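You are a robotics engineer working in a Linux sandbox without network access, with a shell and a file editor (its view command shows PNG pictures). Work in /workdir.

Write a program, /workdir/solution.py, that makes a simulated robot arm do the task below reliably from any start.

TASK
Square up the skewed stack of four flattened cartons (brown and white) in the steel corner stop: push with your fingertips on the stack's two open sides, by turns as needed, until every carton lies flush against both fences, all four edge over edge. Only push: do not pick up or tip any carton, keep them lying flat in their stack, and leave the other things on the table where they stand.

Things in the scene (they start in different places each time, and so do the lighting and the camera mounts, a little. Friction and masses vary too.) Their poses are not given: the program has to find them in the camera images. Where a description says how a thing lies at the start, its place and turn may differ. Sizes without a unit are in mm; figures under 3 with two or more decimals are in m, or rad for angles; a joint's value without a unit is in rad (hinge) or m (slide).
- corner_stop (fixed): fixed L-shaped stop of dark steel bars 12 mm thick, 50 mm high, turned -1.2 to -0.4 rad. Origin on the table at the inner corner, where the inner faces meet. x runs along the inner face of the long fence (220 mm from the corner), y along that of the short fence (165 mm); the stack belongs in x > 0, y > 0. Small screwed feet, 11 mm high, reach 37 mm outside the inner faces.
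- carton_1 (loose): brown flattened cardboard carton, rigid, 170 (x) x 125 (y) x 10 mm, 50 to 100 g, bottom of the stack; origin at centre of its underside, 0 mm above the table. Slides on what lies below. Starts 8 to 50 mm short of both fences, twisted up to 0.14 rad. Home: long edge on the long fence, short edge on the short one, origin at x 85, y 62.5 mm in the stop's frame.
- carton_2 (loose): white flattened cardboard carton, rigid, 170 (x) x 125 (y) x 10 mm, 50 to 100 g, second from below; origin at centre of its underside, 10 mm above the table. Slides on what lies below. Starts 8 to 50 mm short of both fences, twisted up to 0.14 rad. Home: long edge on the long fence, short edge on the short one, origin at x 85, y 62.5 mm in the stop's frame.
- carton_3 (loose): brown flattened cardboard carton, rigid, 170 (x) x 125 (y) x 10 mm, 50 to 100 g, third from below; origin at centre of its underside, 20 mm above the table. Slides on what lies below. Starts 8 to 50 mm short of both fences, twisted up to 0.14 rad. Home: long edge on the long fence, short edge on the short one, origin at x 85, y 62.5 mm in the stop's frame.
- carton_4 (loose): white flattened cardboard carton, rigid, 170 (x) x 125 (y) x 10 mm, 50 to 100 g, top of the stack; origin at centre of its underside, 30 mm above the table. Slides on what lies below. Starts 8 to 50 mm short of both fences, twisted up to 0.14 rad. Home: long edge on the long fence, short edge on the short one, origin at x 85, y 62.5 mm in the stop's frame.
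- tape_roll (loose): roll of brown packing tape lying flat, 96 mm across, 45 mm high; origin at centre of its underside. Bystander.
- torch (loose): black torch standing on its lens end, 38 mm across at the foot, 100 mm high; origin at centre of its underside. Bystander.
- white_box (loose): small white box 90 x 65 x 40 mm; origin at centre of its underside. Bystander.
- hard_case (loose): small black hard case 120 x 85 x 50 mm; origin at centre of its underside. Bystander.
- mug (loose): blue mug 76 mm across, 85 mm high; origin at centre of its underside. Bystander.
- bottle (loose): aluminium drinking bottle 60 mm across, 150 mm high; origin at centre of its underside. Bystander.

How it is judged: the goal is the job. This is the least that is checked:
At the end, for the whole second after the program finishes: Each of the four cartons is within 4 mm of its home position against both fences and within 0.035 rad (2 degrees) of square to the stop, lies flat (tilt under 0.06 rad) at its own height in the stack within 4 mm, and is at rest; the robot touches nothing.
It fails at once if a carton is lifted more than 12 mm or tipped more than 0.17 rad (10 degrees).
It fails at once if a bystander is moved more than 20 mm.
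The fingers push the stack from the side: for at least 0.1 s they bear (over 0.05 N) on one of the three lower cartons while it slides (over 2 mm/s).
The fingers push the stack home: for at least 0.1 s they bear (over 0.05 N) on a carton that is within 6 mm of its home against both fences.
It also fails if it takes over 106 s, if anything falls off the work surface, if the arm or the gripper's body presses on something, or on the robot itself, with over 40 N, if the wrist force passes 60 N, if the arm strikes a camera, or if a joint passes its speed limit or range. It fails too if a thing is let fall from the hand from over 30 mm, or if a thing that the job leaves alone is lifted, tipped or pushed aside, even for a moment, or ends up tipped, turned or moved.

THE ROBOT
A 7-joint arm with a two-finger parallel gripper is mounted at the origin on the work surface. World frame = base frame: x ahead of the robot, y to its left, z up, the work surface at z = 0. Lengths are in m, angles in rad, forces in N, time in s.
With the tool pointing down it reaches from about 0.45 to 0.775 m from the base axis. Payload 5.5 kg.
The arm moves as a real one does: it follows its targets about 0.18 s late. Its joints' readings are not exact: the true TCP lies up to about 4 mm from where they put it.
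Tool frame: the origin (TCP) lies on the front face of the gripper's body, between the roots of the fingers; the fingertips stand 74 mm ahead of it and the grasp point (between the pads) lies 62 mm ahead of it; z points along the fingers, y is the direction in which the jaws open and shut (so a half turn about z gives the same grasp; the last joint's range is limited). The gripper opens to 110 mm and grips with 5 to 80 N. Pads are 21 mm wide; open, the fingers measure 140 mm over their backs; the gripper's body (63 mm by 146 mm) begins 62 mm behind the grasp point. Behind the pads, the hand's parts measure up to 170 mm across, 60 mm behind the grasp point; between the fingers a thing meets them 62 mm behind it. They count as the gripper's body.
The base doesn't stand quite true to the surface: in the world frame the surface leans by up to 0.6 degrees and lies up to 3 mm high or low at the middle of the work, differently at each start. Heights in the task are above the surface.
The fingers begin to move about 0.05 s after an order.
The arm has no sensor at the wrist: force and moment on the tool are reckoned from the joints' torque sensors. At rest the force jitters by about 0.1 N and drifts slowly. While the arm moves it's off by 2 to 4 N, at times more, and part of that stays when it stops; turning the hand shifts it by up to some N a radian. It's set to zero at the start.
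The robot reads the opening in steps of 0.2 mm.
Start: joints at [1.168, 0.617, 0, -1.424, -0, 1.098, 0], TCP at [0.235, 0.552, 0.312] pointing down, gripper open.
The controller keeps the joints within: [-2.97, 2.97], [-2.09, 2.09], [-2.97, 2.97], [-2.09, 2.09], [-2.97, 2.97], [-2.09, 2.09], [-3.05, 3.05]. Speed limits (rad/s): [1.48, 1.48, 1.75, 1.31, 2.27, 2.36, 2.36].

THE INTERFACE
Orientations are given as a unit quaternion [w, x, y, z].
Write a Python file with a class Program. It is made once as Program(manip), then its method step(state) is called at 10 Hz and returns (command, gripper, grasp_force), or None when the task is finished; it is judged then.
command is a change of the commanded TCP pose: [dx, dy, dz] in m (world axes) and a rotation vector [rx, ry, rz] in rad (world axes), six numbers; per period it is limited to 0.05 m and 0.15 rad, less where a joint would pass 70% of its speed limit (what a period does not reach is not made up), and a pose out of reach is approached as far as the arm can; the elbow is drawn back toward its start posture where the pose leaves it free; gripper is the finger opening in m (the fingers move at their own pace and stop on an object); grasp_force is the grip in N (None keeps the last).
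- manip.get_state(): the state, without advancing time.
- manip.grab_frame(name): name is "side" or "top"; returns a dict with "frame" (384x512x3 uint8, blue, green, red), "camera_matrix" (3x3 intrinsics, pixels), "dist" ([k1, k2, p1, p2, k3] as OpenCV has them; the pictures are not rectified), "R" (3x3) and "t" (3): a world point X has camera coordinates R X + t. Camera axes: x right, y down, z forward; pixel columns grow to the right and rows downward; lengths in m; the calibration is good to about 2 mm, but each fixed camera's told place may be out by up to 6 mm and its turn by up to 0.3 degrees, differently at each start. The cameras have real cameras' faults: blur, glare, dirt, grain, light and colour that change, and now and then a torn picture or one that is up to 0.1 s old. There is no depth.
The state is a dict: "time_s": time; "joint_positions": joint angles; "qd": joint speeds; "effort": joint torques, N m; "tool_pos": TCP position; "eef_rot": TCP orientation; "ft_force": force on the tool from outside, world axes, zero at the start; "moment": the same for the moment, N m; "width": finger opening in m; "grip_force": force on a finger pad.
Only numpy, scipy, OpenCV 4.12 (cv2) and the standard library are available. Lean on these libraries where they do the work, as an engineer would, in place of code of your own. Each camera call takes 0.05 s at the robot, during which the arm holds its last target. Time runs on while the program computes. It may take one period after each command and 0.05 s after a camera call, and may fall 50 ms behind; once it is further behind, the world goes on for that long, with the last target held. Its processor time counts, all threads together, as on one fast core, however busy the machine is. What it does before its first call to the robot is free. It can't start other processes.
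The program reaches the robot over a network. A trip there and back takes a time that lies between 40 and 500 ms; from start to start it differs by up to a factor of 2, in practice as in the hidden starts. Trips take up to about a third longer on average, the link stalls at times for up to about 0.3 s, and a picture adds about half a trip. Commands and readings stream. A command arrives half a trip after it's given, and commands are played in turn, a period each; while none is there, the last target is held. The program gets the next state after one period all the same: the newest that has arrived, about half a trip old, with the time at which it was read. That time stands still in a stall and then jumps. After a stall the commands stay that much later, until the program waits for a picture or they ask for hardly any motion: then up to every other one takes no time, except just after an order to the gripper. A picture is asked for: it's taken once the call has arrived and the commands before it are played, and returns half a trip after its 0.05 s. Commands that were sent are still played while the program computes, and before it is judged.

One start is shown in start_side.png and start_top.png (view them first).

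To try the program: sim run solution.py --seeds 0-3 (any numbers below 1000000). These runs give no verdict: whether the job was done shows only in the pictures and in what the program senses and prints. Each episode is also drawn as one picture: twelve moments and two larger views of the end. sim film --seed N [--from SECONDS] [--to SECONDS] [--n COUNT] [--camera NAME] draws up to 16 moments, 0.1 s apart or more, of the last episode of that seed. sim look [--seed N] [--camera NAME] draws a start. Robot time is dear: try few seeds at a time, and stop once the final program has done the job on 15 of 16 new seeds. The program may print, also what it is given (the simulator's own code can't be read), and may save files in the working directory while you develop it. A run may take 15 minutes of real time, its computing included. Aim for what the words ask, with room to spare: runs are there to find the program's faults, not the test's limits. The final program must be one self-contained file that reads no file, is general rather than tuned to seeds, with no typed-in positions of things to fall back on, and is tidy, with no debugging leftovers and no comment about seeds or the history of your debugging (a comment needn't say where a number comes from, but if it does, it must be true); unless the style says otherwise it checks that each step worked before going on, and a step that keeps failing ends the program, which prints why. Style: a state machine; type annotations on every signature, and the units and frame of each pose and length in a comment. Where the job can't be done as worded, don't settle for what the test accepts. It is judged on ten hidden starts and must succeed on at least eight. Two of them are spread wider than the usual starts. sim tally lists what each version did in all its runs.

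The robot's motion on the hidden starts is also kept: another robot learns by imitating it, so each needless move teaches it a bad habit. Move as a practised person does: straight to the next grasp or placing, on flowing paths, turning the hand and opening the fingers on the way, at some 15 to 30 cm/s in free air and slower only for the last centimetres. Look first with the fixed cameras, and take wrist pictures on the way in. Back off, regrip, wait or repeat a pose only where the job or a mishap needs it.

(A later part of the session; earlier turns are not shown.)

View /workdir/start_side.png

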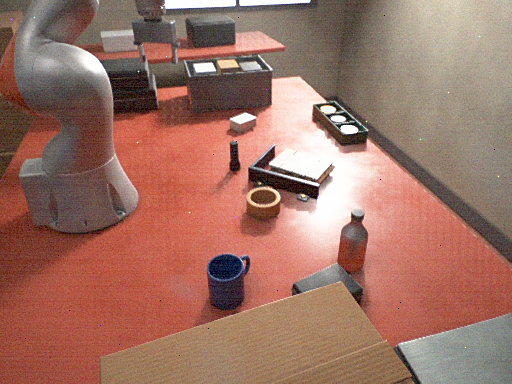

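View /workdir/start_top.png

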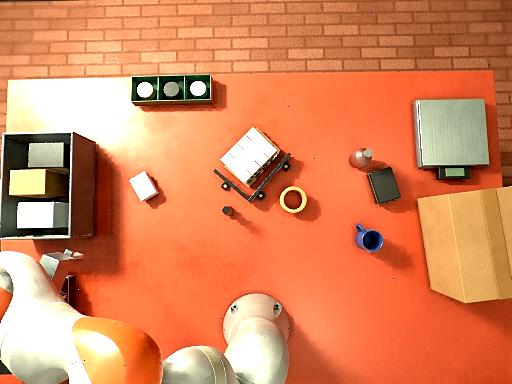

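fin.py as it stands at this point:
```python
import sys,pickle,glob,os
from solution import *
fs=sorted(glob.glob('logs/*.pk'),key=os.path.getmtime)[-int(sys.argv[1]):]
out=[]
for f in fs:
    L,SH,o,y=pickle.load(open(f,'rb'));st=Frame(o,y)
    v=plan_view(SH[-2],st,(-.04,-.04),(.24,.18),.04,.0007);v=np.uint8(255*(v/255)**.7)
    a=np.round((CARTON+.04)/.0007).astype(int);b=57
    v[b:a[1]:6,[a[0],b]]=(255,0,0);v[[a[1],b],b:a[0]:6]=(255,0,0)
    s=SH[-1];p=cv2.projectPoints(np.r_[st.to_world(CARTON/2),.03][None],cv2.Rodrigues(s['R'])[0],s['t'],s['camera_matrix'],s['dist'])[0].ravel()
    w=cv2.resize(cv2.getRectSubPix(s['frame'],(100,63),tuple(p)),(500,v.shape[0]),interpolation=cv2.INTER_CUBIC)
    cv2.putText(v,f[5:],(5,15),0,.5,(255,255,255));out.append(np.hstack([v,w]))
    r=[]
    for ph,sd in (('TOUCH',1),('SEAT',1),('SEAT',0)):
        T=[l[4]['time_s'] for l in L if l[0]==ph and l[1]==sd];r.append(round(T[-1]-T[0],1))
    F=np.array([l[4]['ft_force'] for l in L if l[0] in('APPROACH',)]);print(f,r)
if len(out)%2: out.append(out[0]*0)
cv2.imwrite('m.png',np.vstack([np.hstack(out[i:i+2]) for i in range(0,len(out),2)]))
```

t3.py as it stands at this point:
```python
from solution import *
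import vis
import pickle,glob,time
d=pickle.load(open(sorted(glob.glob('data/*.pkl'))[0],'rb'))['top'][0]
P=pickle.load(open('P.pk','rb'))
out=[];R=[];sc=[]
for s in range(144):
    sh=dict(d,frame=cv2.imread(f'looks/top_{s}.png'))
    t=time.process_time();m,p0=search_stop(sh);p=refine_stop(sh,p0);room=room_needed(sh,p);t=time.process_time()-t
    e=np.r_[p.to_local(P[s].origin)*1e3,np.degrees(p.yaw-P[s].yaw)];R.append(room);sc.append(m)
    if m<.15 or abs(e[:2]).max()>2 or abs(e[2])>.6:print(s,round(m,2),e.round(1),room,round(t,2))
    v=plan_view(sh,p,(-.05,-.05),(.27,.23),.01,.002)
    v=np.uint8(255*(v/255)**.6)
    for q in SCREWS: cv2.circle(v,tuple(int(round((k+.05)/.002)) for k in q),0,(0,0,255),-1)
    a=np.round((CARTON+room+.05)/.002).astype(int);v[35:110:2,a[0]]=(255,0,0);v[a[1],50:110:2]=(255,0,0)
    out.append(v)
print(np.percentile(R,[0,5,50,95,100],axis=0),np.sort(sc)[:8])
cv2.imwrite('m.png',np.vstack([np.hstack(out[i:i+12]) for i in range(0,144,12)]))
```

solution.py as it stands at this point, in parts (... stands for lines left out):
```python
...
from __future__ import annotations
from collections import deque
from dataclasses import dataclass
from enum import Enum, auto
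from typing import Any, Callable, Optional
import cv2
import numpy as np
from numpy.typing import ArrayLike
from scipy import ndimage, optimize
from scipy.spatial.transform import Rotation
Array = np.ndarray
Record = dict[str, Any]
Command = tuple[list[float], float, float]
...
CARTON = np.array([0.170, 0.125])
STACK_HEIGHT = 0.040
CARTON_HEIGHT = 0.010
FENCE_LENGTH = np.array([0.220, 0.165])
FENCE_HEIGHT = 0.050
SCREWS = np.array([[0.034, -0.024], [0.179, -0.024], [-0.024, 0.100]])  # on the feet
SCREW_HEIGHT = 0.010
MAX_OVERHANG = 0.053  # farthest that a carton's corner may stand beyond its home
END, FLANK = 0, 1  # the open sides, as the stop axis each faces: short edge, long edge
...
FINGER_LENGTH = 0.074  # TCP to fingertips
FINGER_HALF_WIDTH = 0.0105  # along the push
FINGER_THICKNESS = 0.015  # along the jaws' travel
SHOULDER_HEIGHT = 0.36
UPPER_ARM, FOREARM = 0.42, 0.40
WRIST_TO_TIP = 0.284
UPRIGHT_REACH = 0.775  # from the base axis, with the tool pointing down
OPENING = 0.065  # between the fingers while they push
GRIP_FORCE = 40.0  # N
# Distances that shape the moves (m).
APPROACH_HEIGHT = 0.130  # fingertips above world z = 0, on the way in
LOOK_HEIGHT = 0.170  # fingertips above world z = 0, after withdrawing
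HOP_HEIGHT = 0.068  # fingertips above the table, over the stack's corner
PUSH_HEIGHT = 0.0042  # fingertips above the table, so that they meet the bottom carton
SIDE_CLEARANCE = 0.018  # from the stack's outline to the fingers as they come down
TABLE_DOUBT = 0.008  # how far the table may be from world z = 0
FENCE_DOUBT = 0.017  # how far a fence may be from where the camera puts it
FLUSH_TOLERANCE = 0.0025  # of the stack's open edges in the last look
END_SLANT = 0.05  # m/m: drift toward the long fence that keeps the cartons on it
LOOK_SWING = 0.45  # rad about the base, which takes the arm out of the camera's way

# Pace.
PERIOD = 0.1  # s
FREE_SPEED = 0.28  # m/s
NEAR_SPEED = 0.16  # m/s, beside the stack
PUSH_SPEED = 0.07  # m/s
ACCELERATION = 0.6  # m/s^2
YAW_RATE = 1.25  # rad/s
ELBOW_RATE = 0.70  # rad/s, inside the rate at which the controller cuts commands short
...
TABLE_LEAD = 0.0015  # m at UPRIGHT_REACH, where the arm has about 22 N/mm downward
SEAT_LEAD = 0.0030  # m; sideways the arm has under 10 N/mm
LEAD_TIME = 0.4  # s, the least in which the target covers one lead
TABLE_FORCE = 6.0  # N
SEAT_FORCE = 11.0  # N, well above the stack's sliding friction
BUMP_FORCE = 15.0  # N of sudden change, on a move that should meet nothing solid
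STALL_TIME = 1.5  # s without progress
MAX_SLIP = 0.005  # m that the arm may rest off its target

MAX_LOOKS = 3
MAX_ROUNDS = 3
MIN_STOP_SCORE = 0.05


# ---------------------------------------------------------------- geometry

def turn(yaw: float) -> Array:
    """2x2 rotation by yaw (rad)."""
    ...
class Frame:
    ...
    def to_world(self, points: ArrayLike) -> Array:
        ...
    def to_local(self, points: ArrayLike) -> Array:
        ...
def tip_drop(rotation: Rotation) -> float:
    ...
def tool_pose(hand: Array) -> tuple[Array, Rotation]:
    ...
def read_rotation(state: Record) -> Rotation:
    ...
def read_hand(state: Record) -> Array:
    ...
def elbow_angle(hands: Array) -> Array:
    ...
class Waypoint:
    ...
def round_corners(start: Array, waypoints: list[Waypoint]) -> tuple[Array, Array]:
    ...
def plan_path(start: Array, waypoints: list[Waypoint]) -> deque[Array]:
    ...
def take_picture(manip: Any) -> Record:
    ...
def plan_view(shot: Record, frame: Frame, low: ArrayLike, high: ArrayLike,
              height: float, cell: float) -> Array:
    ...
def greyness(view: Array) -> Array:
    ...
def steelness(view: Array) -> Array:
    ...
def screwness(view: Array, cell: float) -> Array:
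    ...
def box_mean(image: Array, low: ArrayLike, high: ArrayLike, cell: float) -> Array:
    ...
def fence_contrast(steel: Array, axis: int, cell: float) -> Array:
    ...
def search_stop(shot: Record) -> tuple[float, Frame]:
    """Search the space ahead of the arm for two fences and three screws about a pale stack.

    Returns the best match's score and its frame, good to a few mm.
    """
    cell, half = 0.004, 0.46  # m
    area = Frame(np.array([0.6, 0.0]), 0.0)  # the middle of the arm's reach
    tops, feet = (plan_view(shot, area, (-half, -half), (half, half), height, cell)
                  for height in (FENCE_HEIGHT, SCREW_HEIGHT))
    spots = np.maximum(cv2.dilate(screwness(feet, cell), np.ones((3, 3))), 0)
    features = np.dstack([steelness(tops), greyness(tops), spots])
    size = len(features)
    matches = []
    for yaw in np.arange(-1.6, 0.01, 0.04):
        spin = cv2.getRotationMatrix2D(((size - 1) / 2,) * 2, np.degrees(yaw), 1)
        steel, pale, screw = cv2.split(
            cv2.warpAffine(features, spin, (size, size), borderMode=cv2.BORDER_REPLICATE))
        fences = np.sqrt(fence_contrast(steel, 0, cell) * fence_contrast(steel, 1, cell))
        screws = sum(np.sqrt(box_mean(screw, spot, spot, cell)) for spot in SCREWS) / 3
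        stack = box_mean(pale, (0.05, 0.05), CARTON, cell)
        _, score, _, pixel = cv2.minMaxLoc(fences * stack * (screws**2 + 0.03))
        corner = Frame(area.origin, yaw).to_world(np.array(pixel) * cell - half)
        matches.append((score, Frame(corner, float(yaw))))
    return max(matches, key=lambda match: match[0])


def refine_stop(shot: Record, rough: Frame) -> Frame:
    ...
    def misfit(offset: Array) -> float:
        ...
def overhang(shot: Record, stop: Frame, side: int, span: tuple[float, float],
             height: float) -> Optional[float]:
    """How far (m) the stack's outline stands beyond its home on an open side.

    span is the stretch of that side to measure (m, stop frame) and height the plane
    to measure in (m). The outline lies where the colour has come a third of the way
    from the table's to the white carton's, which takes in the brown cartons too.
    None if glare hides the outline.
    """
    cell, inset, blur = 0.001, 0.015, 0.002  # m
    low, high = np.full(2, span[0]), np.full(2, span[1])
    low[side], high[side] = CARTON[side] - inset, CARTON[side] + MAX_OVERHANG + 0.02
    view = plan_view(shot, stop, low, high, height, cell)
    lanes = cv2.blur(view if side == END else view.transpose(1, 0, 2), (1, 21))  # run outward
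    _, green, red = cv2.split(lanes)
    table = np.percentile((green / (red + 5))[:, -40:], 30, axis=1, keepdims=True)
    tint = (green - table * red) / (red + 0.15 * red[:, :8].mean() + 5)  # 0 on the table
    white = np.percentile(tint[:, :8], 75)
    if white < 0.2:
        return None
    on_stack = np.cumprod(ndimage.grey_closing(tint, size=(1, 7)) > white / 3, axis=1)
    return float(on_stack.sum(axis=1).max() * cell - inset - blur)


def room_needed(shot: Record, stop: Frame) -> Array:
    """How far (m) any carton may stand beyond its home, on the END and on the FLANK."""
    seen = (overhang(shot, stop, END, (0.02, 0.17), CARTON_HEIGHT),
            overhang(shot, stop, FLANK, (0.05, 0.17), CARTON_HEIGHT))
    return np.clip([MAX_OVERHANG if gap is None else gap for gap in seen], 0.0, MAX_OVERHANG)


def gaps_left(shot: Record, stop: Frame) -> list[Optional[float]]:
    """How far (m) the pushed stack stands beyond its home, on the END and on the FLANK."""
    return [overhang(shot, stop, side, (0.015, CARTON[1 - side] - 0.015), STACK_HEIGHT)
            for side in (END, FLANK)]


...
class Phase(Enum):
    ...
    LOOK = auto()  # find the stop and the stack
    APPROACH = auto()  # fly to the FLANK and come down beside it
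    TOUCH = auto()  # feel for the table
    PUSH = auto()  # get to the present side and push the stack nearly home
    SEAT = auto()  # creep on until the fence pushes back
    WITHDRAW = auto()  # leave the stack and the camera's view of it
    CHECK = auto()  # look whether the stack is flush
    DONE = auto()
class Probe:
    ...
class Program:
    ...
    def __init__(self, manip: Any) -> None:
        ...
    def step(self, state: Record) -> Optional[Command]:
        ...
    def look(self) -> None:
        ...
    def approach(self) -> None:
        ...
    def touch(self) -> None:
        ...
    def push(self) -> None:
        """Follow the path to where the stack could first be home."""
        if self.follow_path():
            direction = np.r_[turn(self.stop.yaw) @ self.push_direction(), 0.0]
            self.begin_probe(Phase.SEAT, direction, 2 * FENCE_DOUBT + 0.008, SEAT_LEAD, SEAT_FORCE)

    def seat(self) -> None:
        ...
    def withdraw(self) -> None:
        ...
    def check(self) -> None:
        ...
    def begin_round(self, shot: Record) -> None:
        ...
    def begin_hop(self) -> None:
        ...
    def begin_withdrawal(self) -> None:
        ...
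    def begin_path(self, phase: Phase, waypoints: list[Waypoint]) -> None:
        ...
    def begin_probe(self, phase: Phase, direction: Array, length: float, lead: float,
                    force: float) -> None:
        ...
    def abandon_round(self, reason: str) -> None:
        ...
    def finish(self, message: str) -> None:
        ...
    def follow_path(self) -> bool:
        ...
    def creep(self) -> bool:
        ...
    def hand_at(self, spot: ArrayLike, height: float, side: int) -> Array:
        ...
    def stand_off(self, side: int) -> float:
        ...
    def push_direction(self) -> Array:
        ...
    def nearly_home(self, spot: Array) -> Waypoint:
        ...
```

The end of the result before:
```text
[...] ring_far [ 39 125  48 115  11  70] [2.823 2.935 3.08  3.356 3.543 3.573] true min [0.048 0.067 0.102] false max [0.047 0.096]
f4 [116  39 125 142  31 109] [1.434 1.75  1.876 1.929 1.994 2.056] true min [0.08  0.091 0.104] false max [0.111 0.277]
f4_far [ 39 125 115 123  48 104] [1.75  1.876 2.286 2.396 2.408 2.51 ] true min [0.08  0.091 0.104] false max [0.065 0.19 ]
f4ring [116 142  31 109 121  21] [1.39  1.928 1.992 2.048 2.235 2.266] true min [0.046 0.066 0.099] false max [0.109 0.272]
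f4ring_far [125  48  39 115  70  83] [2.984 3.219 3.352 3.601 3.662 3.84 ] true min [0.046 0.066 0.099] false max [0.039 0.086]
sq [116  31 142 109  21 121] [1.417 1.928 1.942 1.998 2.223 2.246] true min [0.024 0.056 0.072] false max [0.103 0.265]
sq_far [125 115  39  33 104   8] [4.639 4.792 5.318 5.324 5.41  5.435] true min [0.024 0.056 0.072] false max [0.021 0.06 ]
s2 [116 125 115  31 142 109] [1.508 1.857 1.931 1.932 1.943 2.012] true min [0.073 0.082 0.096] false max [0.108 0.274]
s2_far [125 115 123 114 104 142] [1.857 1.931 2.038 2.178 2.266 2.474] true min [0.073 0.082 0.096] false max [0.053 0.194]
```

```bash
cd /workdir; python3 - <<'E'
s=open('solution.py').read()
def rep(a,b):
    global s
    assert s.count(a)==1,a
    s=s.replace(a,b)
rep('''        stack = box_mean(pale, (0.05, 0.05), CARTON, cell)
        _, score, _, pixel = cv2.minMaxLoc(fences * stack * (screws**2 + 0.03))
''','''        around = sum(box_mean(pale, low, high, cell) for low, high in bare_strips) / 3
        stack = np.maximum(box_mean(pale, (0.05, 0.05), CARTON, cell) - around, 0)
        _, score, _, pixel = cv2.minMaxLoc(fences * stack**2 * (screws**2 + 0.03))
''')
rep('''    size = len(features)
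''','''    bare_strips = (((0.0, 0.19), (0.22, 0.21)), ((0.235, 0.0), (0.255, 0.19)),
                   ((-0.06, 0.0), (-0.04, 0.17)))  # m, stop frame: table around the stack
    size = len(features)
''')
rep("MIN_STOP_SCORE = 0.05","MIN_STOP_SCORE = 0.008")
rep('''            self.begin_probe(Phase.SEAT, direction, 2 * FENCE_DOUBT + 0.008, SEAT_LEAD, SEAT_FORCE)
''','''            self.begin_probe(Phase.SEAT, direction,
                             2 * FENCE_DOUBT + 0.008, SEAT_LEAD, SEAT_FORCE)
''')
rep("FENCE_DOUBT = 0.017","FENCE_DOUBT = 0.018")
open('solution.py','w').write(s)
E
python3 - <<'E'
import pickle,glob,old
from solution import *
d=pickle.load(open(sorted(glob.glob('data/*.pkl'))[0],'rb'))['top'][0]
E=[];M=[]
for s in range(144):
    sh=dict(d,frame=cv2.imread(f'looks/top_{s}.png'));m,p=search_stop(sh);p=refine_stop(sh,p);q=old.refine_stop(sh,old.search_stop(sh)[1])
    E.append(np.r_[(p.origin-q.origin)*1e3,np.degrees(p.yaw-q.yaw)]);M.append(m)
print(np.abs(E).max(0),min(M))
E
sed -n 25,90p solution.py; sed -n '/^class Phase/,$p' solution.py; awk 'length>100' solution.py
```

```bash
cd /workdir; cat solution.py tail.py > dev.py; sim run dev.py --seeds 500-503 | grep -v drawn; python3 fin.py 4
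```

View /workdir/m.png

```text
[1.11022302e-13 3.46944695e-15 0.00000000e+00] 0.023785902187228203
from numpy.typing import ArrayLike
from scipy import ndimage, optimize
from scipy.spatial.transform import Rotation

Array = np.ndarray
Record = dict[str, Any]
Command = tuple[list[float], float, float]

# Shapes of the things (m; x and y in the stop frame, heights above the table).
CARTON = np.array([0.170, 0.125])
STACK_HEIGHT = 0.040
CARTON_HEIGHT = 0.010
FENCE_LENGTH = np.array([0.220, 0.165])
FENCE_HEIGHT = 0.050
SCREWS = np.array([[0.034, -0.024], [0.179, -0.024], [-0.024, 0.100]])  # on the feet
SCREW_HEIGHT = 0.010
MAX_OVERHANG = 0.053  # farthest that a carton's corner may stand beyond its home
END, FLANK = 0, 1  # the open sides, as the stop axis each faces: short edge, long edge

# The robot (m).
FINGER_LENGTH = 0.074  # TCP to fingertips
FINGER_HALF_WIDTH = 0.0105  # along the push
FINGER_THICKNESS = 0.015  # along the jaws' travel
SHOULDER_HEIGHT = 0.36
UPPER_ARM, FOREARM = 0.42, 0.40
WRIST_TO_TIP = 0.284
UPRIGHT_REACH = 0.775  # from the base axis, with the tool pointing down
OPENING = 0.065  # between the fingers while they push
GRIP_FORCE = 40.0  # N

# Distances that shape the moves (m).
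APPROACH_HEIGHT = 0.130  # fingertips above world z = 0, on the way in
LOOK_HEIGHT = 0.170  # fingertips above world z = 0, after withdrawing
HOP_HEIGHT = 0.068  # fingertips above the table, over the stack's corner
PUSH_HEIGHT = 0.0042  # fingertips above the table, so that they meet the bottom carton
SIDE_CLEARANCE = 0.018  # from the stack's outline to the fingers as they come down
TABLE_DOUBT = 0.008  # how far the table may be from world z = 0
FENCE_DOUBT = 0.018  # how far a fence may be from where the camera puts it
FLUSH_TOLERANCE = 0.0025  # of the stack's open edges in the last look
END_SLANT = 0.05  # m/m: drift toward the long fence that keeps the cartons on it
LOOK_SWING = 0.45  # rad about the base, which takes the arm out of the camera's way

# Pace.
PERIOD = 0.1  # s
FREE_SPEED = 0.28  # m/s
NEAR_SPEED = 0.16  # m/s, beside the stack
PUSH_SPEED = 0.07  # m/s
ACCELERATION = 0.6  # m/s^2
YAW_RATE = 1.25  # rad/s
ELBOW_RATE = 0.70  # rad/s, inside the rate at which the controller cuts commands short

# Contact. The arm is very stiff and its readings come late, so while it feels
# for a contact its target may run only a little ahead of the last reading.
TABLE_LEAD = 0.0015  # m at UPRIGHT_REACH, where the arm has about 22 N/mm downward
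SEAT_LEAD = 0.0030  # m; sideways the arm has under 10 N/mm
LEAD_TIME = 0.4  # s, the least in which the target covers one lead
TABLE_FORCE = 6.0  # N
SEAT_FORCE = 11.0  # N, well above the stack's sliding friction
BUMP_FORCE = 15.0  # N of sudden change, on a move that should meet nothing solid
STALL_TIME = 1.5  # s without progress
MAX_SLIP = 0.005  # m that the arm may rest off its target

MAX_LOOKS = 3
MAX_ROUNDS = 3
MIN_STOP_SCORE = 0.008

class Phase(Enum):
    """The states of the program."""

    LOOK = auto()  # find the stop and the stack
    APPROACH = auto()  # fly to the FLANK and come down beside it
    TOUCH = auto()  # feel for the table
    PUSH = auto()  # get to the present side and push the stack nearly home
    SEAT = auto()  # creep on until the fence pushes back
    WITHDRAW = auto()  # leave the stack and the camera's view of it
    CHECK = auto()  # look whether the stack is flush
    DONE = auto()


@dataclass
class Probe:
    """A slow straight move that ends on contact."""

    direction: Array  # unit vector, world frame
    length: float  # m, after which it gives up
    lead: float  # m that the target may run ahead of the reading
    force: float  # N against the direction that counts as contact
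    bias: Array  # N, world frame: the force reading before contact
    progress_time: float  # s, when it last advanced
    travelled: float = 0.0  # m


class Program:
    """State machine; step() runs the present phase for one period."""

    def __init__(self, manip: Any) -> None:
        self.manip = manip
        self.state: Record = manip.get_state()
        self.phase = Phase.LOOK
        self.handlers: dict[Phase, Callable[[], None]] = {
            Phase.LOOK: self.look, Phase.APPROACH: self.approach, Phase.TOUCH: self.touch,
            Phase.PUSH: self.push, Phase.SEAT: self.seat, Phase.WITHDRAW: self.withdraw,
            Phase.CHECK: self.check}
        self.target = read_hand(self.state)  # commanded hand pose
        self.sent = (self.state["tool_pos"], read_rotation(self.state))  # commanded TCP, world
        self.path: deque[Array] = deque()  # hand poses still to command
        self.path_start = self.target  # hand pose read when the path was planned
        self.probe: Optional[Probe] = None
        self.forces: deque[Array] = deque(maxlen=5)  # N, world frame, latest on the path
        self.stop: Optional[Frame] = None
        self.room = np.zeros(2)  # m, see room_needed
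        self.table = 0.0  # m, world z of the table as the hand feels it
        self.side = FLANK
        self.looks = 0
        self.rounds = 0
        self.mishap: Optional[str] = None  # what went wrong in this round

    def step(self, state: Record) -> Optional[Command]:
        """Run one period. Returns the change of the TCP pose (world frame) and the grip."""
        self.state = state
        self.handlers[self.phase]()
        if self.phase is Phase.DONE:
            return None
        position, rotation = tool_pose(self.target)
        change = [*(position - self.sent[0]), *(rotation * self.sent[1].inv()).as_rotvec()]
        self.sent = (position, rotation)
        return change, OPENING, GRIP_FORCE

    # ---- phases

    def look(self) -> None:
        """Find the stop and set off for the stack."""
        shot = take_picture(self.manip)
        score, rough = search_stop(shot)
        self.looks += 1
        if score >= MIN_STOP_SCORE:
            self.stop = refine_stop(shot, rough)
            self.begin_round(shot)
        elif self.looks >= MAX_LOOKS:
            self.finish("Failed: the top camera shows no corner stop with a stack in it.")

    def approach(self) -> None:
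        """Follow the path down to just above the table."""
        if self.follow_path():
            # The shorter its reach, the stiffer the arm is downward.
            reach = min(np.hypot(*self.target[:2]) / UPRIGHT_REACH, 1.0)
            self.begin_probe(Phase.TOUCH, np.array([0.0, 0.0, -1.0]),
                             2 * TABLE_DOUBT + 0.005, TABLE_LEAD * reach**2, TABLE_FORCE)

    def touch(self) -> None:
        """Note the table's height on contact, and start the push on the FLANK."""
        if self.creep():
            self.table = float(read_hand(self.state)[2])
            lifted = self.target.copy()
            lifted[2] = self.table + PUSH_HEIGHT
            self.begin_path(Phase.PUSH, [Waypoint(lifted, PUSH_SPEED, 0.002),
                                         self.nearly_home(self.stop.to_local(lifted[:2]))])

    def push(self) -> None:
        """Follow the path to where the stack could first be home."""
        if self.follow_path():
            direction = np.r_[turn(self.stop.yaw) @ self.push_direction(), 0.0]
            self.begin_probe(Phase.SEAT, direction,
                             2 * FENCE_DOUBT + 0.008, SEAT_LEAD, SEAT_FORCE)

    def seat(self) -> None:
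        """On contact with the fence go on to the END, or leave if that was the END."""
        if not self.creep():
            return
        if self.side == FLANK:
            self.begin_hop()
        else:
            self.begin_withdrawal()

    def withdraw(self) -> None:
        """Follow the path away from the stack."""
        if self.follow_path():
            self.phase = Phase.CHECK

    def check(self) -> None:
        """Finish if both pushes seated and the stack looks flush; else push again."""
        shot = take_picture(self.manip)
        gaps = gaps_left(shot, self.stop)
        seen = [abs(gap) for gap in gaps if gap is not None]
        if self.mishap is None and max(seen, default=0.0) > FLUSH_TOLERANCE:
            self.mishap = f"an edge of the stack lies {max(seen) * 1e3:.1f} mm from its home"
        if self.mishap is None:
            sight = "it looks flush" if len(seen) == len(gaps) else "glare hides its edges"
            self.finish(f"Done: the stack seated on both fences and {sight}.")
        elif self.rounds >= MAX_ROUNDS:
            self.finish(f"Failed after {self.rounds} rounds: {self.mishap}.")
        else:
            print(f"Pushing again: {self.mishap}.")
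            self.begin_round(shot)

    # ---- transitions

    def begin_round(self, shot: Record) -> None:
        """Measure the stack and plan the way down beside the middle of its FLANK."""
        self.rounds += 1
        self.mishap = None
        self.side = FLANK
        self.room = room_needed(shot, self.stop)
        # The cartons' middles lie about 20 mm nearer home than the outermost corner says.
        middle = CARTON[END] / 2 + max(self.room[END] - 0.020, 0.0)
        spot = (middle, self.stand_off(FLANK))  # m, stop frame
        self.begin_path(Phase.APPROACH, [
            Waypoint(self.hand_at(spot, APPROACH_HEIGHT, FLANK), FREE_SPEED, 0.07),
            Waypoint(self.hand_at(spot, TABLE_DOUBT, FLANK), NEAR_SPEED)])

    def begin_hop(self) -> None:
        """Plan the swing over the stack's corner and the push on its END."""
        x, y = self.stop.to_local(read_hand(self.state)[:2])  # m, stop frame
        middle = y - FINGER_HALF_WIDTH - CARTON[FLANK] / 2
        spot = np.array([self.stand_off(END), middle + END_SLANT * self.room[END]])
        low, high = self.table + PUSH_HEIGHT, self.table + HOP_HEIGHT  # m, world z
        self.side = END
        self.begin_path(Phase.PUSH, [
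            Waypoint(self.hand_at((x, y + 0.010), low, FLANK), NEAR_SPEED, 0.006),
            Waypoint(self.hand_at((x + 0.01, y + 0.018), high, FLANK), NEAR_SPEED, 0.028),
            Waypoint(self.hand_at(spot + (0.003, 0.0), high, END), FREE_SPEED, 0.025),
            Waypoint(self.hand_at(spot, low, END), NEAR_SPEED, 0.007),
            self.nearly_home(spot)])

    def begin_withdrawal(self) -> None:
        """Plan the way off the stack, up, and round the base out of the camera's way."""
        hand = read_hand(self.state)
        back = turn(self.stop.yaw)[:, self.side]  # unit vector, world frame
        free = hand + np.r_[0.010 * back, 0.002, 0.0]
        above = np.r_[free[:2], max(APPROACH_HEIGHT, hand[2] + 0.01), hand[3]]
        stack = self.stop.to_world(CARTON / 2)  # m, world frame
        aside = np.r_[turn(LOOK_SWING) @ stack, LOOK_HEIGHT, hand[3] + LOOK_SWING]
        self.begin_path(Phase.WITHDRAW, [Waypoint(free, NEAR_SPEED, 0.006),
                                         Waypoint(above, FREE_SPEED, 0.07),
                                         Waypoint(aside, FREE_SPEED)])

    def begin_path(self, phase: Phase, waypoints: list[Waypoint]) -> None:
        """Enter a phase that follows a path, and take the path's first step."""
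        self.phase = phase
        self.path = plan_path(self.target, waypoints)
        self.path_start = read_hand(self.state)
        self.forces.clear()
        self.target = self.path.popleft()

    def begin_probe(self, phase: Phase, direction: Array, length: float, lead: float,
                    force: float) -> None:
        """Enter a phase that creeps to a contact; see Probe for the arguments."""
        self.phase = phase
        self.probe = Probe(direction, length, lead, force, np.median(self.forces, axis=0),
                           self.state["time_s"])

    def abandon_round(self, reason: str) -> None:
        """Give up this round and withdraw; a mishap while withdrawing ends the program."""
        if self.phase is Phase.WITHDRAW:
            self.finish(f"Failed: {reason}.")
            return
        self.mishap = reason
        self.begin_withdrawal()

    def finish(self, message: str) -> None:
        """End the program and say why."""
        print(message)
        self.phase = Phase.DONE

    # ---- motion

    def follow_path(self) -> bool:
        """Take the path's next step. True once it has all been commanded."""
        force = self.state["ft_force"]
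        if self.forces and np.linalg.norm(force - np.median(self.forces, axis=0)) > BUMP_FORCE:
            self.abandon_round(f"the hand met something solid in {self.phase.name}")
            return False
        # Readings count only once the hand is clear of the contact that it started from.
        if np.linalg.norm((read_hand(self.state) - self.path_start)[:3]) > 0.002:
            self.forces.append(force)
        if self.path:
            self.target = self.path.popleft()
        return not self.path and bool(self.forces)

    def creep(self) -> bool:
        """Advance the probe, never far ahead of the last reading. True on contact."""
        probe, now = self.probe, self.state["time_s"]
        if (probe.bias - self.state["ft_force"]) @ probe.direction > probe.force:
            return True
        hand = read_hand(self.state)
        lead = float(np.linalg.norm((self.target - hand)[:3]))
        # The probe's start is known to be free, so the first lead needs no reading.
        advance = min(probe.lead - min(lead, probe.travelled), probe.lead * PERIOD / LEAD_TIME)
        if probe.travelled >= probe.length:
            self.abandon_round(f"the fingers met nothing in {self.phase.name}")
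        elif advance > 0.02 * probe.lead:
            self.target = self.target + np.r_[advance * probe.direction, 0.0]
            probe.travelled += advance
            probe.progress_time = now
        elif now - probe.progress_time > STALL_TIME:
            # The controller has cut a command short: count on from where the arm rests.
            self.target = hand
            self.sent = (self.state["tool_pos"], read_rotation(self.state))
            if lead > MAX_SLIP:
                self.abandon_round(f"the arm stopped {lead * 1e3:.0f} mm off its target")
        return False

    # ---- poses

    def hand_at(self, spot: ArrayLike, height: float, side: int) -> Array:
        """The hand pose facing a side, at spot (m, stop frame) and height (m, world z)."""
        return np.r_[self.stop.to_world(spot), height, self.stop.yaw + side * np.pi / 2]

    def stand_off(self, side: int) -> float:
        """Where (m, along the stop axis of a side) the fingers come down clear of the stack."""
        return float(CARTON[side] + self.room[side] + SIDE_CLEARANCE + FINGER_HALF_WIDTH)

    def push_direction(self) -> Array:
        """Unit vector (stop frame) of the push on the present side."""
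        direction = np.array([0.0, -1.0] if self.side == FLANK else [-1.0, -END_SLANT])
        return direction / np.linalg.norm(direction)

    def nearly_home(self, spot: Array) -> Waypoint:
        """The end of the brisk part of a push from spot (m, stop frame)."""
        direction = self.push_direction()
        goal = CARTON[self.side] + FINGER_HALF_WIDTH + FENCE_DOUBT
        end = spot + direction * (goal - spot[self.side]) / direction[self.side]
        return Waypoint(self.hand_at(end, self.table + PUSH_HEIGHT, self.side), PUSH_SPEED)
```

```text
seed 500: ran (24.69 s, 0.1 s of it while the program computed)
  peaks (forces smoothed over 0.04 s; joint_speed as a share of its limit): {'wrist_N': 27.45, 'joint_speed': 0.52}
  printed:
    table 0.1 r 0.761 Frame(origin=array([ 0.53555033, -0.02055829]), yaw=np.float64(-0.8704916209618627)) [0.043 0.05 ]
    seat 1 err -1.8
    seat 0 err -0.6
    Done: the stack seated on both fences and it looks flush.
    gaps [ 1. -1.]
    logs/25141.pk
seed 501: ran (22.97 s, 0.24 s of it while the program computed)
  peaks (forces smoothed over 0.04 s; joint_speed as a share of its limit): {'wrist_N': 26.23, 'joint_speed': 0.41}
  printed:
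    table -3.2 r 0.687 Frame(origin=array([0.4511606 , 0.05415432]), yaw=np.float64(-0.7520792681595597)) [0.048 0.053]
    seat 1 err 6.1
    seat 0 err 12.3
    Done: the stack seated on both fences and it looks flush.
    gaps [1.73472348e-15 1.73472348e-15]
    logs/49273.pk
seed 502: ran (26.52 s, 0.22 s of it while the program computed)
  peaks (forces smoothed over 0.04 s; joint_speed as a share of its limit): {'wrist_N': 24.92, 'joint_speed': 0.45}
  printed:
    table -2.5 r 0.691 Frame(origin=array([ 0.47087228, -0.09978957]), yaw=np.float64(-0.823654299204386)) [0.052 0.035]
    seat 1 err -5.6
    seat 0 err 4.3
    Done: the stack seated on both fences and it looks flush.
    gaps [1.00000000e+00 1.73472348e-15]
    logs/53649.pk
seed 503: ran (23.97 s, 0.23 s of it while the program computed)
  peaks (forces smoothed over 0.04 s; joint_speed as a share of its limit): {'wrist_N': 26.77, 'joint_speed': 0.42}
  printed:
    table 1.1 r 0.657 Frame(origin=array([ 0.43250285, -0.06621636]), yaw=np.float64(-0.791553442209284)) [0.048 0.05 ]
    seat 1 err 2.4
    seat 0 err 9.2
    Done: the stack seated on both fences and it looks flush.
    gaps [1.73472348e-15 1.73472348e-15]
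    logs/23522.pk
4 run
logs/49273.pk [5.2, 2.4, 2.0]
logs/23522.pk [4.1, 3.6, 2.3]
logs/53649.pk [5.4, 4.6, 2.9]
logs/25141.pk [3.1, 3.9, 3.8]
```

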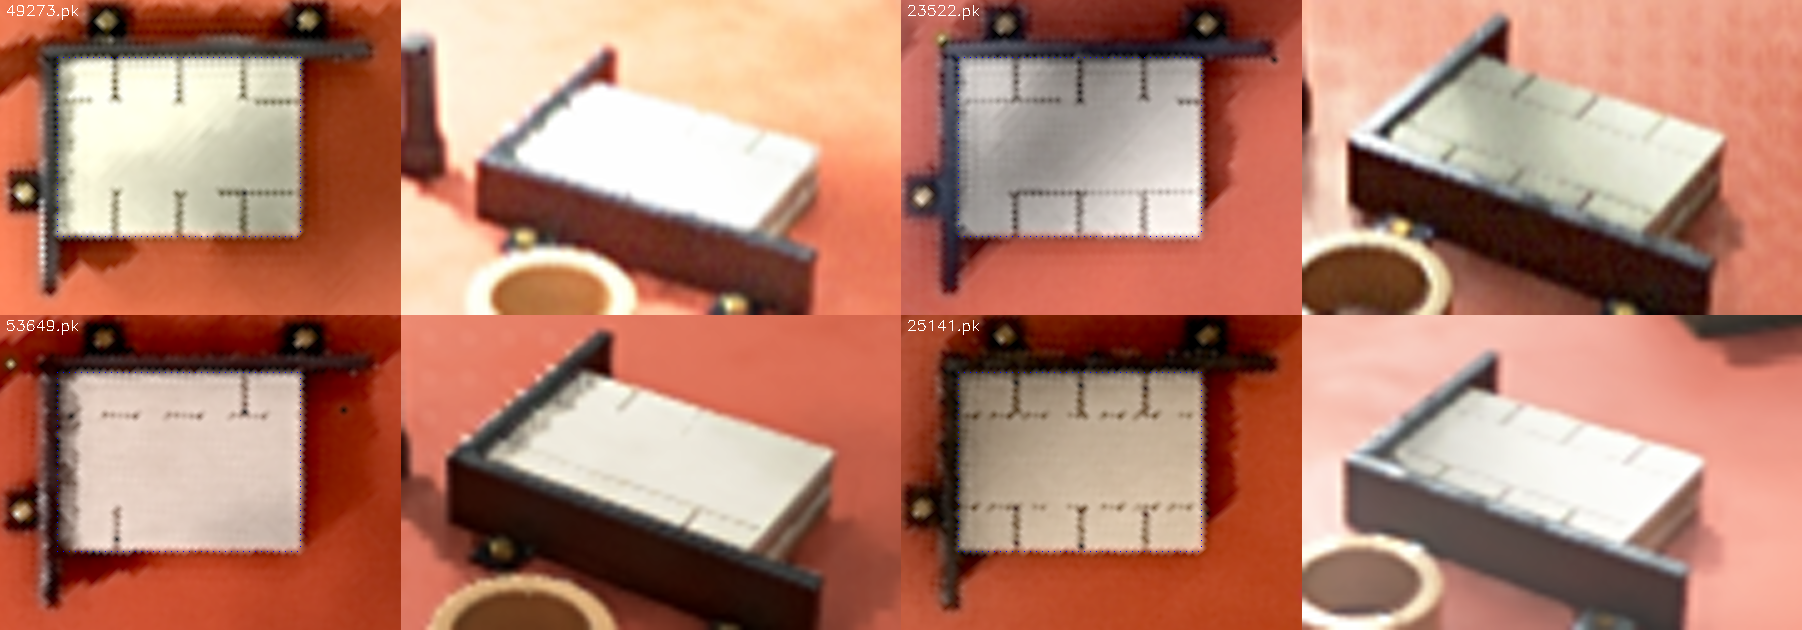

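```bash
cd /workdir; python3 - <<'E'
s=open('solution.py').read()
def rep(a,b):
    global s
    assert s.count(a)==1,a
    s=s.replace(a,b)
rep("SIDE_CLEARANCE = 0.018  # from the stack's outline to the fingers as they come down\n","")
rep("FENCE_DOUBT = 0.018  # how far a fence may be from where the camera puts it",
    "SIGHT_DOUBT = (0.022, 0.017)  # how far the END and the FLANK may be from where they are seen")
rep("2 * FENCE_DOUBT + 0.008, SEAT_LEAD","2 * SIGHT_DOUBT[self.side] + 0.008, SEAT_LEAD")
rep("+ SIDE_CLEARANCE +","+ SIGHT_DOUBT[side] +")
rep("FINGER_HALF_WIDTH + FENCE_DOUBT","FINGER_HALF_WIDTH + SIGHT_DOUBT[self.side]")
rep("MAX_ROUNDS = 3\n","MAX_ROUNDS = 3\nMAX_TIME = 100.0  # s\n")
rep('''        self.handlers[self.phase]()
''','''        if state["time_s"] > MAX_TIME:
            self.finish(f"Failed: out of time in {self.phase.name}.")
        else:
            self.handlers[self.phase]()
''')
open('solution.py','w').write(s)
E
cat > t7.py <<'E'
import solution as S, numpy as np
from solution import *
rng=np.random.default_rng(0);W=np.zeros(5)
def q(pos,rot):
    w=pos-rot.apply([0,0,.21]);r=np.hypot(*w[:2]);dz=w[2]-.36;d=np.hypot(r,dz)
    q4=np.arccos((d*d-.42**2-.16)/(2*.42*.4));q2=np.arctan2(r,dz)-np.arctan2(.4*np.sin(q4),.42+.4*np.cos(q4))
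    h=rot.apply([-1,0,0]);q1=np.arctan2(w[1],w[0]);lean=np.arccos(np.clip(-rot.apply([0,0,1])[2],-1,1))
    return np.array([q1,q2,q4,np.pi-q2-q4-lean,q1-np.arctan2(h[1],h[0])])
def mk(h):
    p,r=tool_pose(h);return dict(tool_pos=p,eef_rot=r.as_quat(scalar_first=True),ft_force=np.zeros(3),time_s=0)
class M:
    def get_state(s): return mk(np.array([.235,.552,.238,1.168]))
for i in range(300):
    P=Program(M());P.stop=Frame(np.array([rng.uniform(.33,.61),rng.uniform(-.22,.22)]),rng.uniform(-1.35,-.25))
    room=rng.uniform(0,.053,2)*(i%5>0);S.room_needed=lambda a,b:room
    H=[P.target]
    def run():
        H.append(P.target);H.extend(P.path);P.target=H[-1];P.state=mk(H[-1])
    P.begin_round(None);run()
    P.target=P.target-[0,0,.008,0];H.append(P.target);P.state=mk(P.target);P.creep=lambda:True;P.touch();run()
    P.target=P.target+np.r_[turn(P.stop.yaw)@P.push_direction()*.003,0,0];P.state=mk(P.target);H.append(P.target)
    P.seat();run();P.seat();run()
    Q=np.array([q(*tool_pose(h)) for h in H]);assert np.isfinite(Q).all()
    W=np.maximum(W,np.abs(np.diff(Q,axis=0)).max(0)/.1/[1.48,1.48,1.31,2.36,2.36])
print(W)
E
python3 t7.py; awk 'length>100' solution.py; sim run solution.py --seeds 1000-1007
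```

```text
[0.44543053 0.35121614 0.53293337 0.28123413 0.52040282]
seed 1000: ran (45.49 s, 0.1 s of it while the program computed)
  peaks (forces smoothed over 0.04 s; joint_speed as a share of its limit): {'wrist_N': 28.56, 'joint_speed': 0.59}
  printed:
    Pushing again: an edge of the stack lies 18.0 mm from its home.
    Done: the stack seated on both fences and it looks flush.
seed 1001: ran (28.06 s, 0.18 s of it while the program computed)
  peaks (forces smoothed over 0.04 s; joint_speed as a share of its limit): {'wrist_N': 25.21, 'joint_speed': 0.43}
  printed:
    Done: the stack seated on both fences and it looks flush.
seed 1002: ran (23.7 s, 0.18 s of it while the program computed)
  peaks (forces smoothed over 0.04 s; joint_speed as a share of its limit): {'wrist_N': 29.51, 'joint_speed': 0.52}
  printed:
    Done: the stack seated on both fences and it looks flush.
seed 1003: ran (27.47 s, 0.18 s of it while the program computed)
  peaks (forces smoothed over 0.04 s; joint_speed as a share of its limit): {'wrist_N': 28.97, 'joint_speed': 0.51}
  printed:
    Done: the stack seated on both fences and it looks flush.
seed 1004: ran (22.87 s, 0.06 s of it while the program computed)
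  peaks (forces smoothed over 0.04 s; joint_speed as a share of its limit): {'wrist_N': 26.57, 'joint_speed': 0.43}
  printed:
    Done: the stack seated on both fences and it looks flush.
seed 1005: ran (21.16 s, 0.11 s of it while the program computed)
  peaks (forces smoothed over 0.04 s; joint_speed as a share of its limit): {'wrist_N': 25.24, 'joint_speed': 0.46}
  printed:
    Done: the stack seated on both fences and it looks flush.
seed 1006: ran (22.32 s, 0.17 s of it while the program computed)
  peaks (forces smoothed over 0.04 s; joint_speed as a share of its limit): {'wrist_N': 24.29, 'joint_speed': 0.49}
  printed:
    Done: the stack seated on both fences and it looks flush.
seed 1007: ran (22.68 s, 0.09 s of it while the program computed)
  peaks (forces smoothed over 0.04 s; joint_speed as a share of its limit): {'wrist_N': 24.14, 'joint_speed': 0.4}
  printed:
    Done: the stack seated on both fences and it looks flush.
seed 1000 drawn, picture: /workdir/pics/film_25_1000.png
seed 1001 drawn, picture: /workdir/pics/film_25_1001.png
seed 1002 drawn, picture: /workdir/pics/film_25_1002.png
seed 1003 drawn, picture: /workdir/pics/film_25_1003.png
seed 1004 drawn, picture: /workdir/pics/film_25_1004.png
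seed 1005 drawn, picture: /workdir/pics/film_25_1005.png
seed 1006 drawn, picture: /workdir/pics/film_25_1006.png
seed 1007 drawn, picture: /workdir/pics/film_25_1007.png
8 run
```

```bash
cd /workdir; sim film --seed 1000 --from 0 --to 27 --n 16 --camera side;  sim film --seed 1000 --from 23 --to 26 --n 4 --camera top
```

View /workdir/pics/film_25_1000.png

```text
picture: /workdir/pics/part_0_1000.png
picture: /workdir/pics/part_1_1000.png
```

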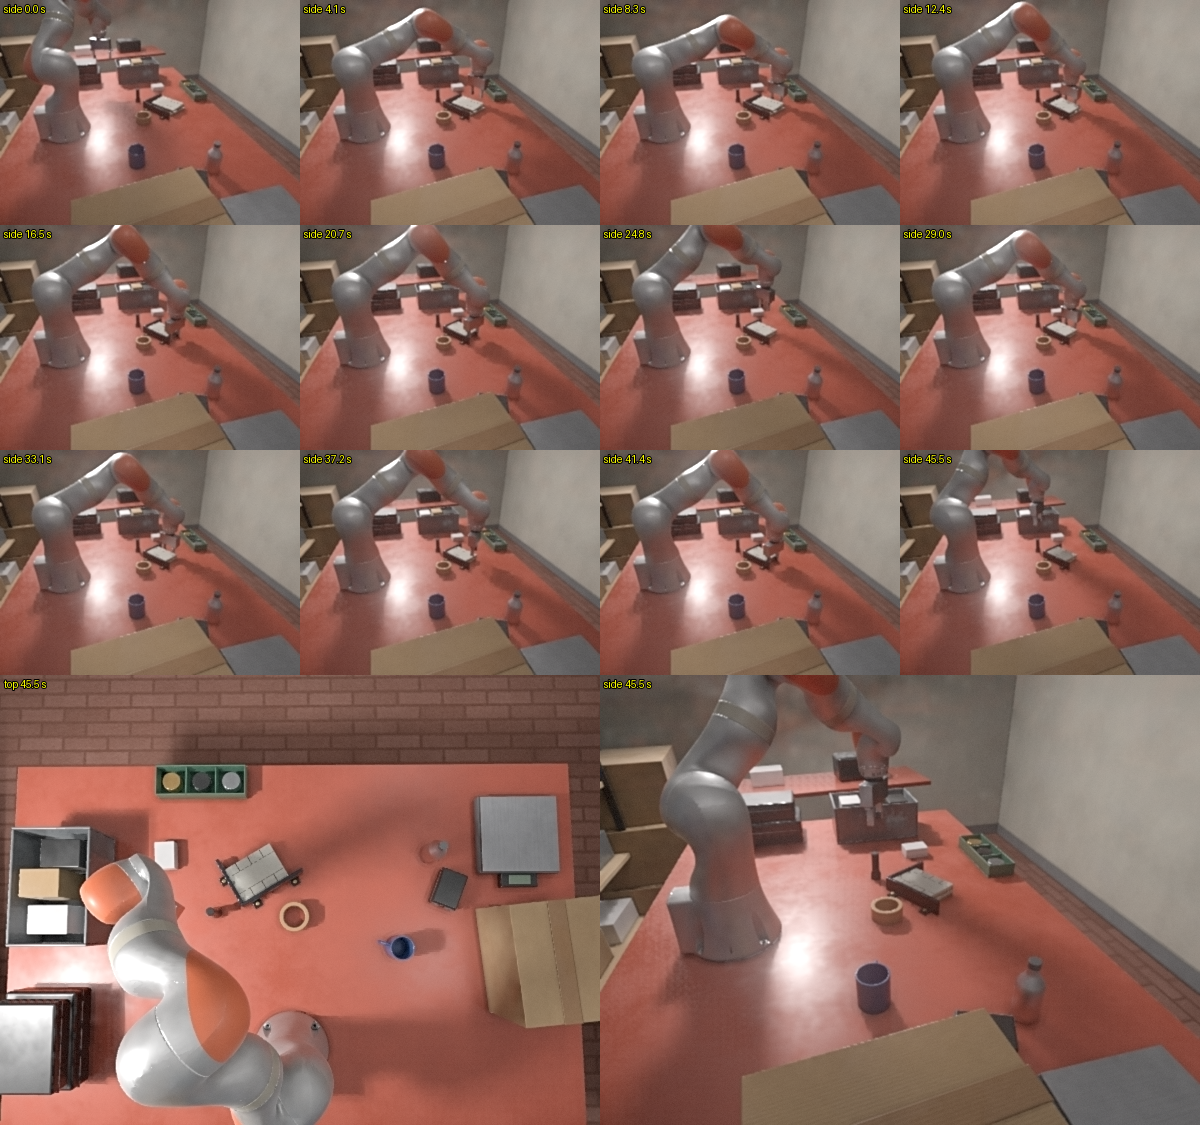

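```bash
cd /workdir; (cat solution.py tail.py; echo "MAX_ROUNDS=1") > dev2.py; sim run dev2.py --seeds 1000; python3 fin.py 1
```

View /workdir/m.png

View /workdir/pics/part_1_1000.png

```text
seed 1000: ran (25.04 s, 0.1 s of it while the program computed)
  peaks (forces smoothed over 0.04 s; joint_speed as a share of its limit): {'wrist_N': 26.36, 'joint_speed': 0.46}
  printed:
    table -2.2 r 0.731 Frame(origin=array([0.48094553, 0.15738816]), yaw=np.float64(-1.0399999999999996)) [0.039 0.053]
    seat 1 err -2.3
    seat 0 err 5.4
    Failed after 1 rounds: an edge of the stack lies 18.0 mm from its home.
    gaps [ 2. 18.]
    logs/24523.pk
seed 1000 drawn, picture: /workdir/pics/film_26_1000.png
1 run
logs/24523.pk [4.0, 4.0, 3.8]
```

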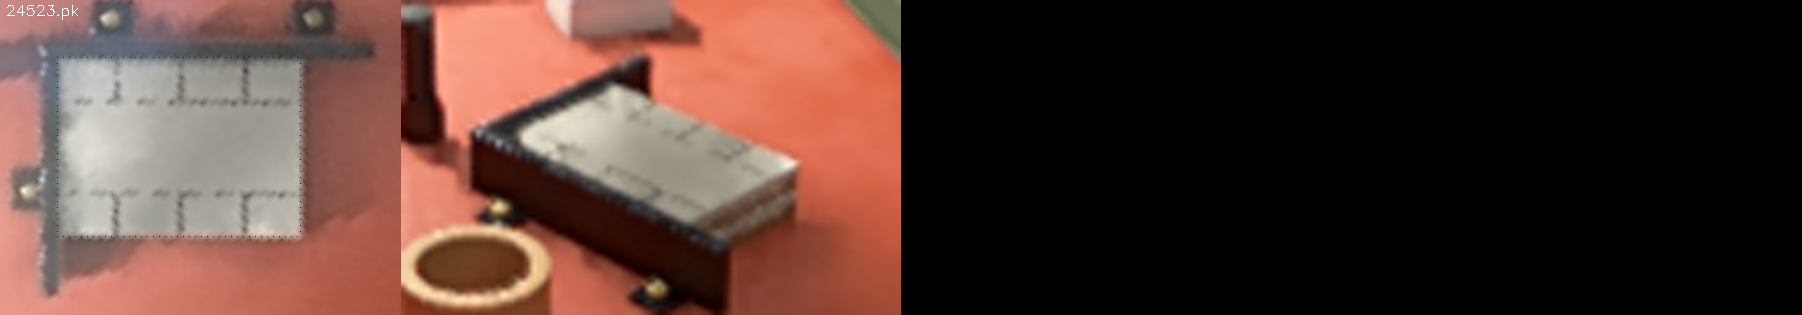

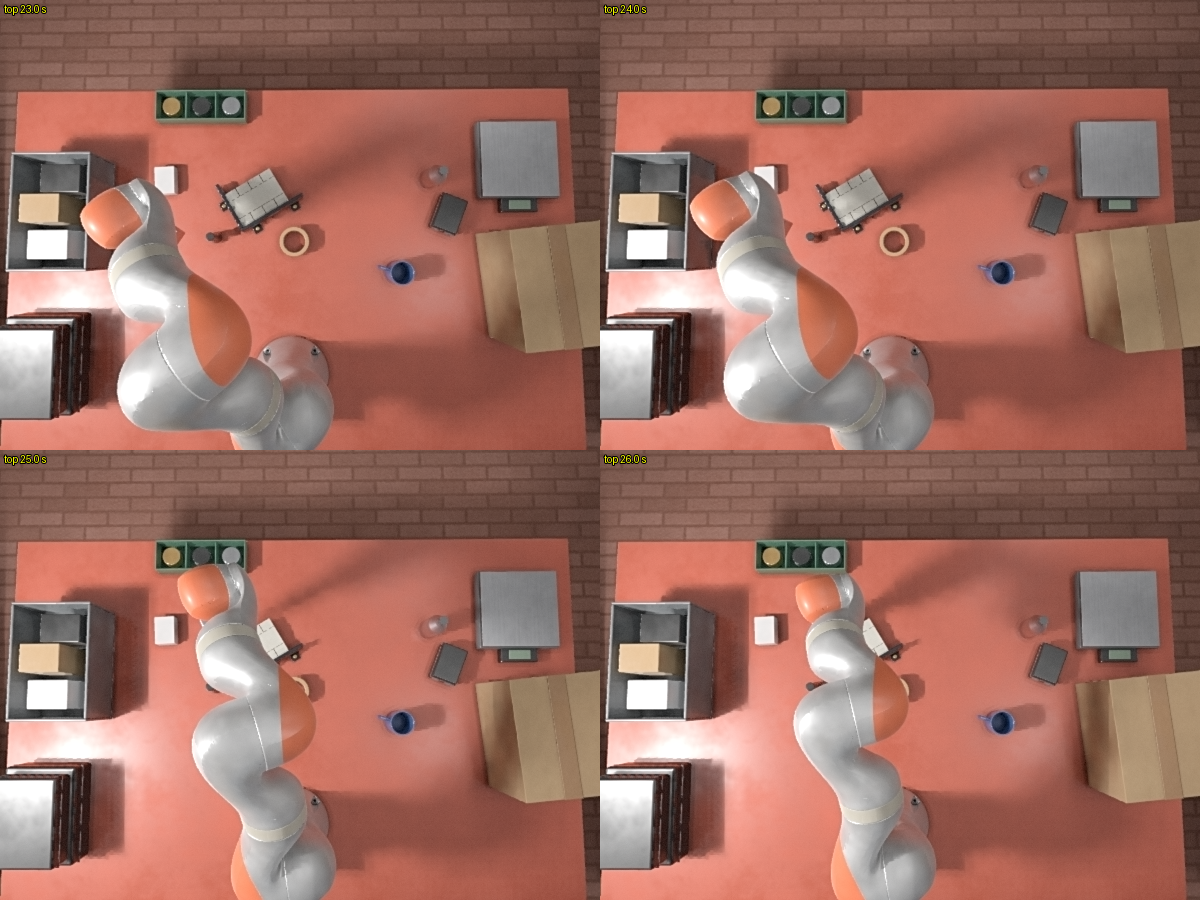

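```bash
cd /workdir; python3 - <<'E'
s=open('solution.py').read()
def rep(a,b):
    global s
    assert s.count(a)==1,a
    s=s.replace(a,b)
rep("height: float) -> Optional[float]:","height: float, count_shade: bool) -> Optional[float]:")
rep('''    None if glare hides the outline.
''','''    In haze a shadow looks like a shaded carton; count_shade says which to take it for.
    None if glare hides the outline.
''')
rep('''    on_stack = np.cumprod(''','''    if not count_shade:
        table_green = np.median(green[:, -60:], axis=1, keepdims=True)
        tint[green < np.minimum(table_green, 0.7 * green[:, :8].mean(axis=1, keepdims=True))] = 0
    on_stack = np.cumprod(''')
s=s.replace("CARTON_HEIGHT)","CARTON_HEIGHT, count_shade=True)")
rep('''    return [overhang(shot, stop, side, (0.015, CARTON[1 - side] - 0.015), STACK_HEIGHT)
            for side in (END, FLANK)]''','''    return [overhang(shot, stop, side, (0.015, CARTON[1 - side] - 0.015), STACK_HEIGHT,
                     count_shade=False) for side in (END, FLANK)]''')
open('solution.py','w').write(s)
E
awk 'length>100' solution.py; python3 - <<'E'
import pickle,glob
from solution import *
np.set_printoptions(precision=1,suppress=True)
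for f in glob.glob('logs/*.pk'):
    L,SH,o,y=pickle.load(open(f,'rb'));st=Frame(o,y);print(f,np.array(gaps_left(SH[1],st),float)*1e3,np.array(gaps_left(SH[0],st),float)*1e3,np.array([overhang(SH[0],st,s,(.015,CARTON[1-s]-.015),.04,True) for s in (0,1)],float)*1e3)
E
```

```text
logs/54178.pk [ 0. -1.] [31. 43.] [31. 45.]
logs/24523.pk [2. 1.] [35. 47.] [35. 47.]
logs/35979.pk [1. 0.] [42. 51.] [43. 52.]
logs/20141.pk [-1.  0.] [37. 43.] [38. 45.]
logs/25141.pk [ 1. -1.] [36. 43.] [36. 44.]
logs/14666.pk [-1.  0.] [29. 39.] [29. 39.]
logs/53649.pk [ 1. -1.] [43. 31.] [45. 31.]
logs/38035.pk [-1. -1.] [40. 50.] [40. 51.]
logs/46061.pk [0. 0.] [45. 42.] [47. 42.]
logs/21429.pk [0. 0.] [42. 48.] [42. 48.]
logs/23522.pk [-1.  0.] [42. 44.] [42. 45.]
logs/14549.pk [0. 0.] [45. 47.] [45. 47.]
logs/15008.pk [0. 0.] [41. nan] [42. nan]
logs/25534.pk [ 1. -1.] [42. 45.] [43. 45.]
logs/49273.pk [0. 0.] [39. 50.] [39. 51.]
```

```bash
cd /workdir; sim run solution.py --seeds 2000-2007 | grep -v -e drawn -e printed
```

```text
seed 2000: ran (22.61 s, 0.09 s of it while the program computed)
  peaks (forces smoothed over 0.04 s; joint_speed as a share of its limit): {'wrist_N': 24.86, 'joint_speed': 0.51}
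    Done: the stack seated on both fences and it looks flush.
seed 2001: ran (26.04 s, 0.12 s of it while the program computed)
  peaks (forces smoothed over 0.04 s; joint_speed as a share of its limit): {'wrist_N': 26.82, 'joint_speed': 0.45}
    Done: the stack seated on both fences and it looks flush.
seed 2002: ran (21.82 s, 0.12 s of it while the program computed)
  peaks (forces smoothed over 0.04 s; joint_speed as a share of its limit): {'wrist_N': 24.25, 'joint_speed': 0.5}
    Done: the stack seated on both fences and it looks flush.
seed 2003: ran (22.82 s, 0.13 s of it while the program computed)
  peaks (forces smoothed over 0.04 s; joint_speed as a share of its limit): {'wrist_N': 24.9, 'joint_speed': 0.39}
    Done: the stack seated on both fences and it looks flush.
seed 2004: ran (24.94 s, 0.28 s of it while the program computed)
  peaks (forces smoothed over 0.04 s; joint_speed as a share of its limit): {'wrist_N': 26.74, 'joint_speed': 0.49}
    Done: the stack seated on both fences and it looks flush.
seed 2005: ran (22.22 s, 0.23 s of it while the program computed)
  peaks (forces smoothed over 0.04 s; joint_speed as a share of its limit): {'wrist_N': 32.25, 'joint_speed': 0.43}
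    Done: the stack seated on both fences and it looks flush.
seed 2006: ran (28.71 s, 0.24 s of it while the program computed)
  peaks (forces smoothed over 0.04 s; joint_speed as a share of its limit): {'wrist_N': 25.86, 'joint_speed': 0.41}
    Done: the stack seated on both fences and it looks flush.
seed 2007: ran (24.48 s, 0.15 s of it while the program computed)
  peaks (forces smoothed over 0.04 s; joint_speed as a share of its limit): {'wrist_N': 28.11, 'joint_speed': 0.53}
    Done: the stack seated on both fences and it looks flush.
8 run
```

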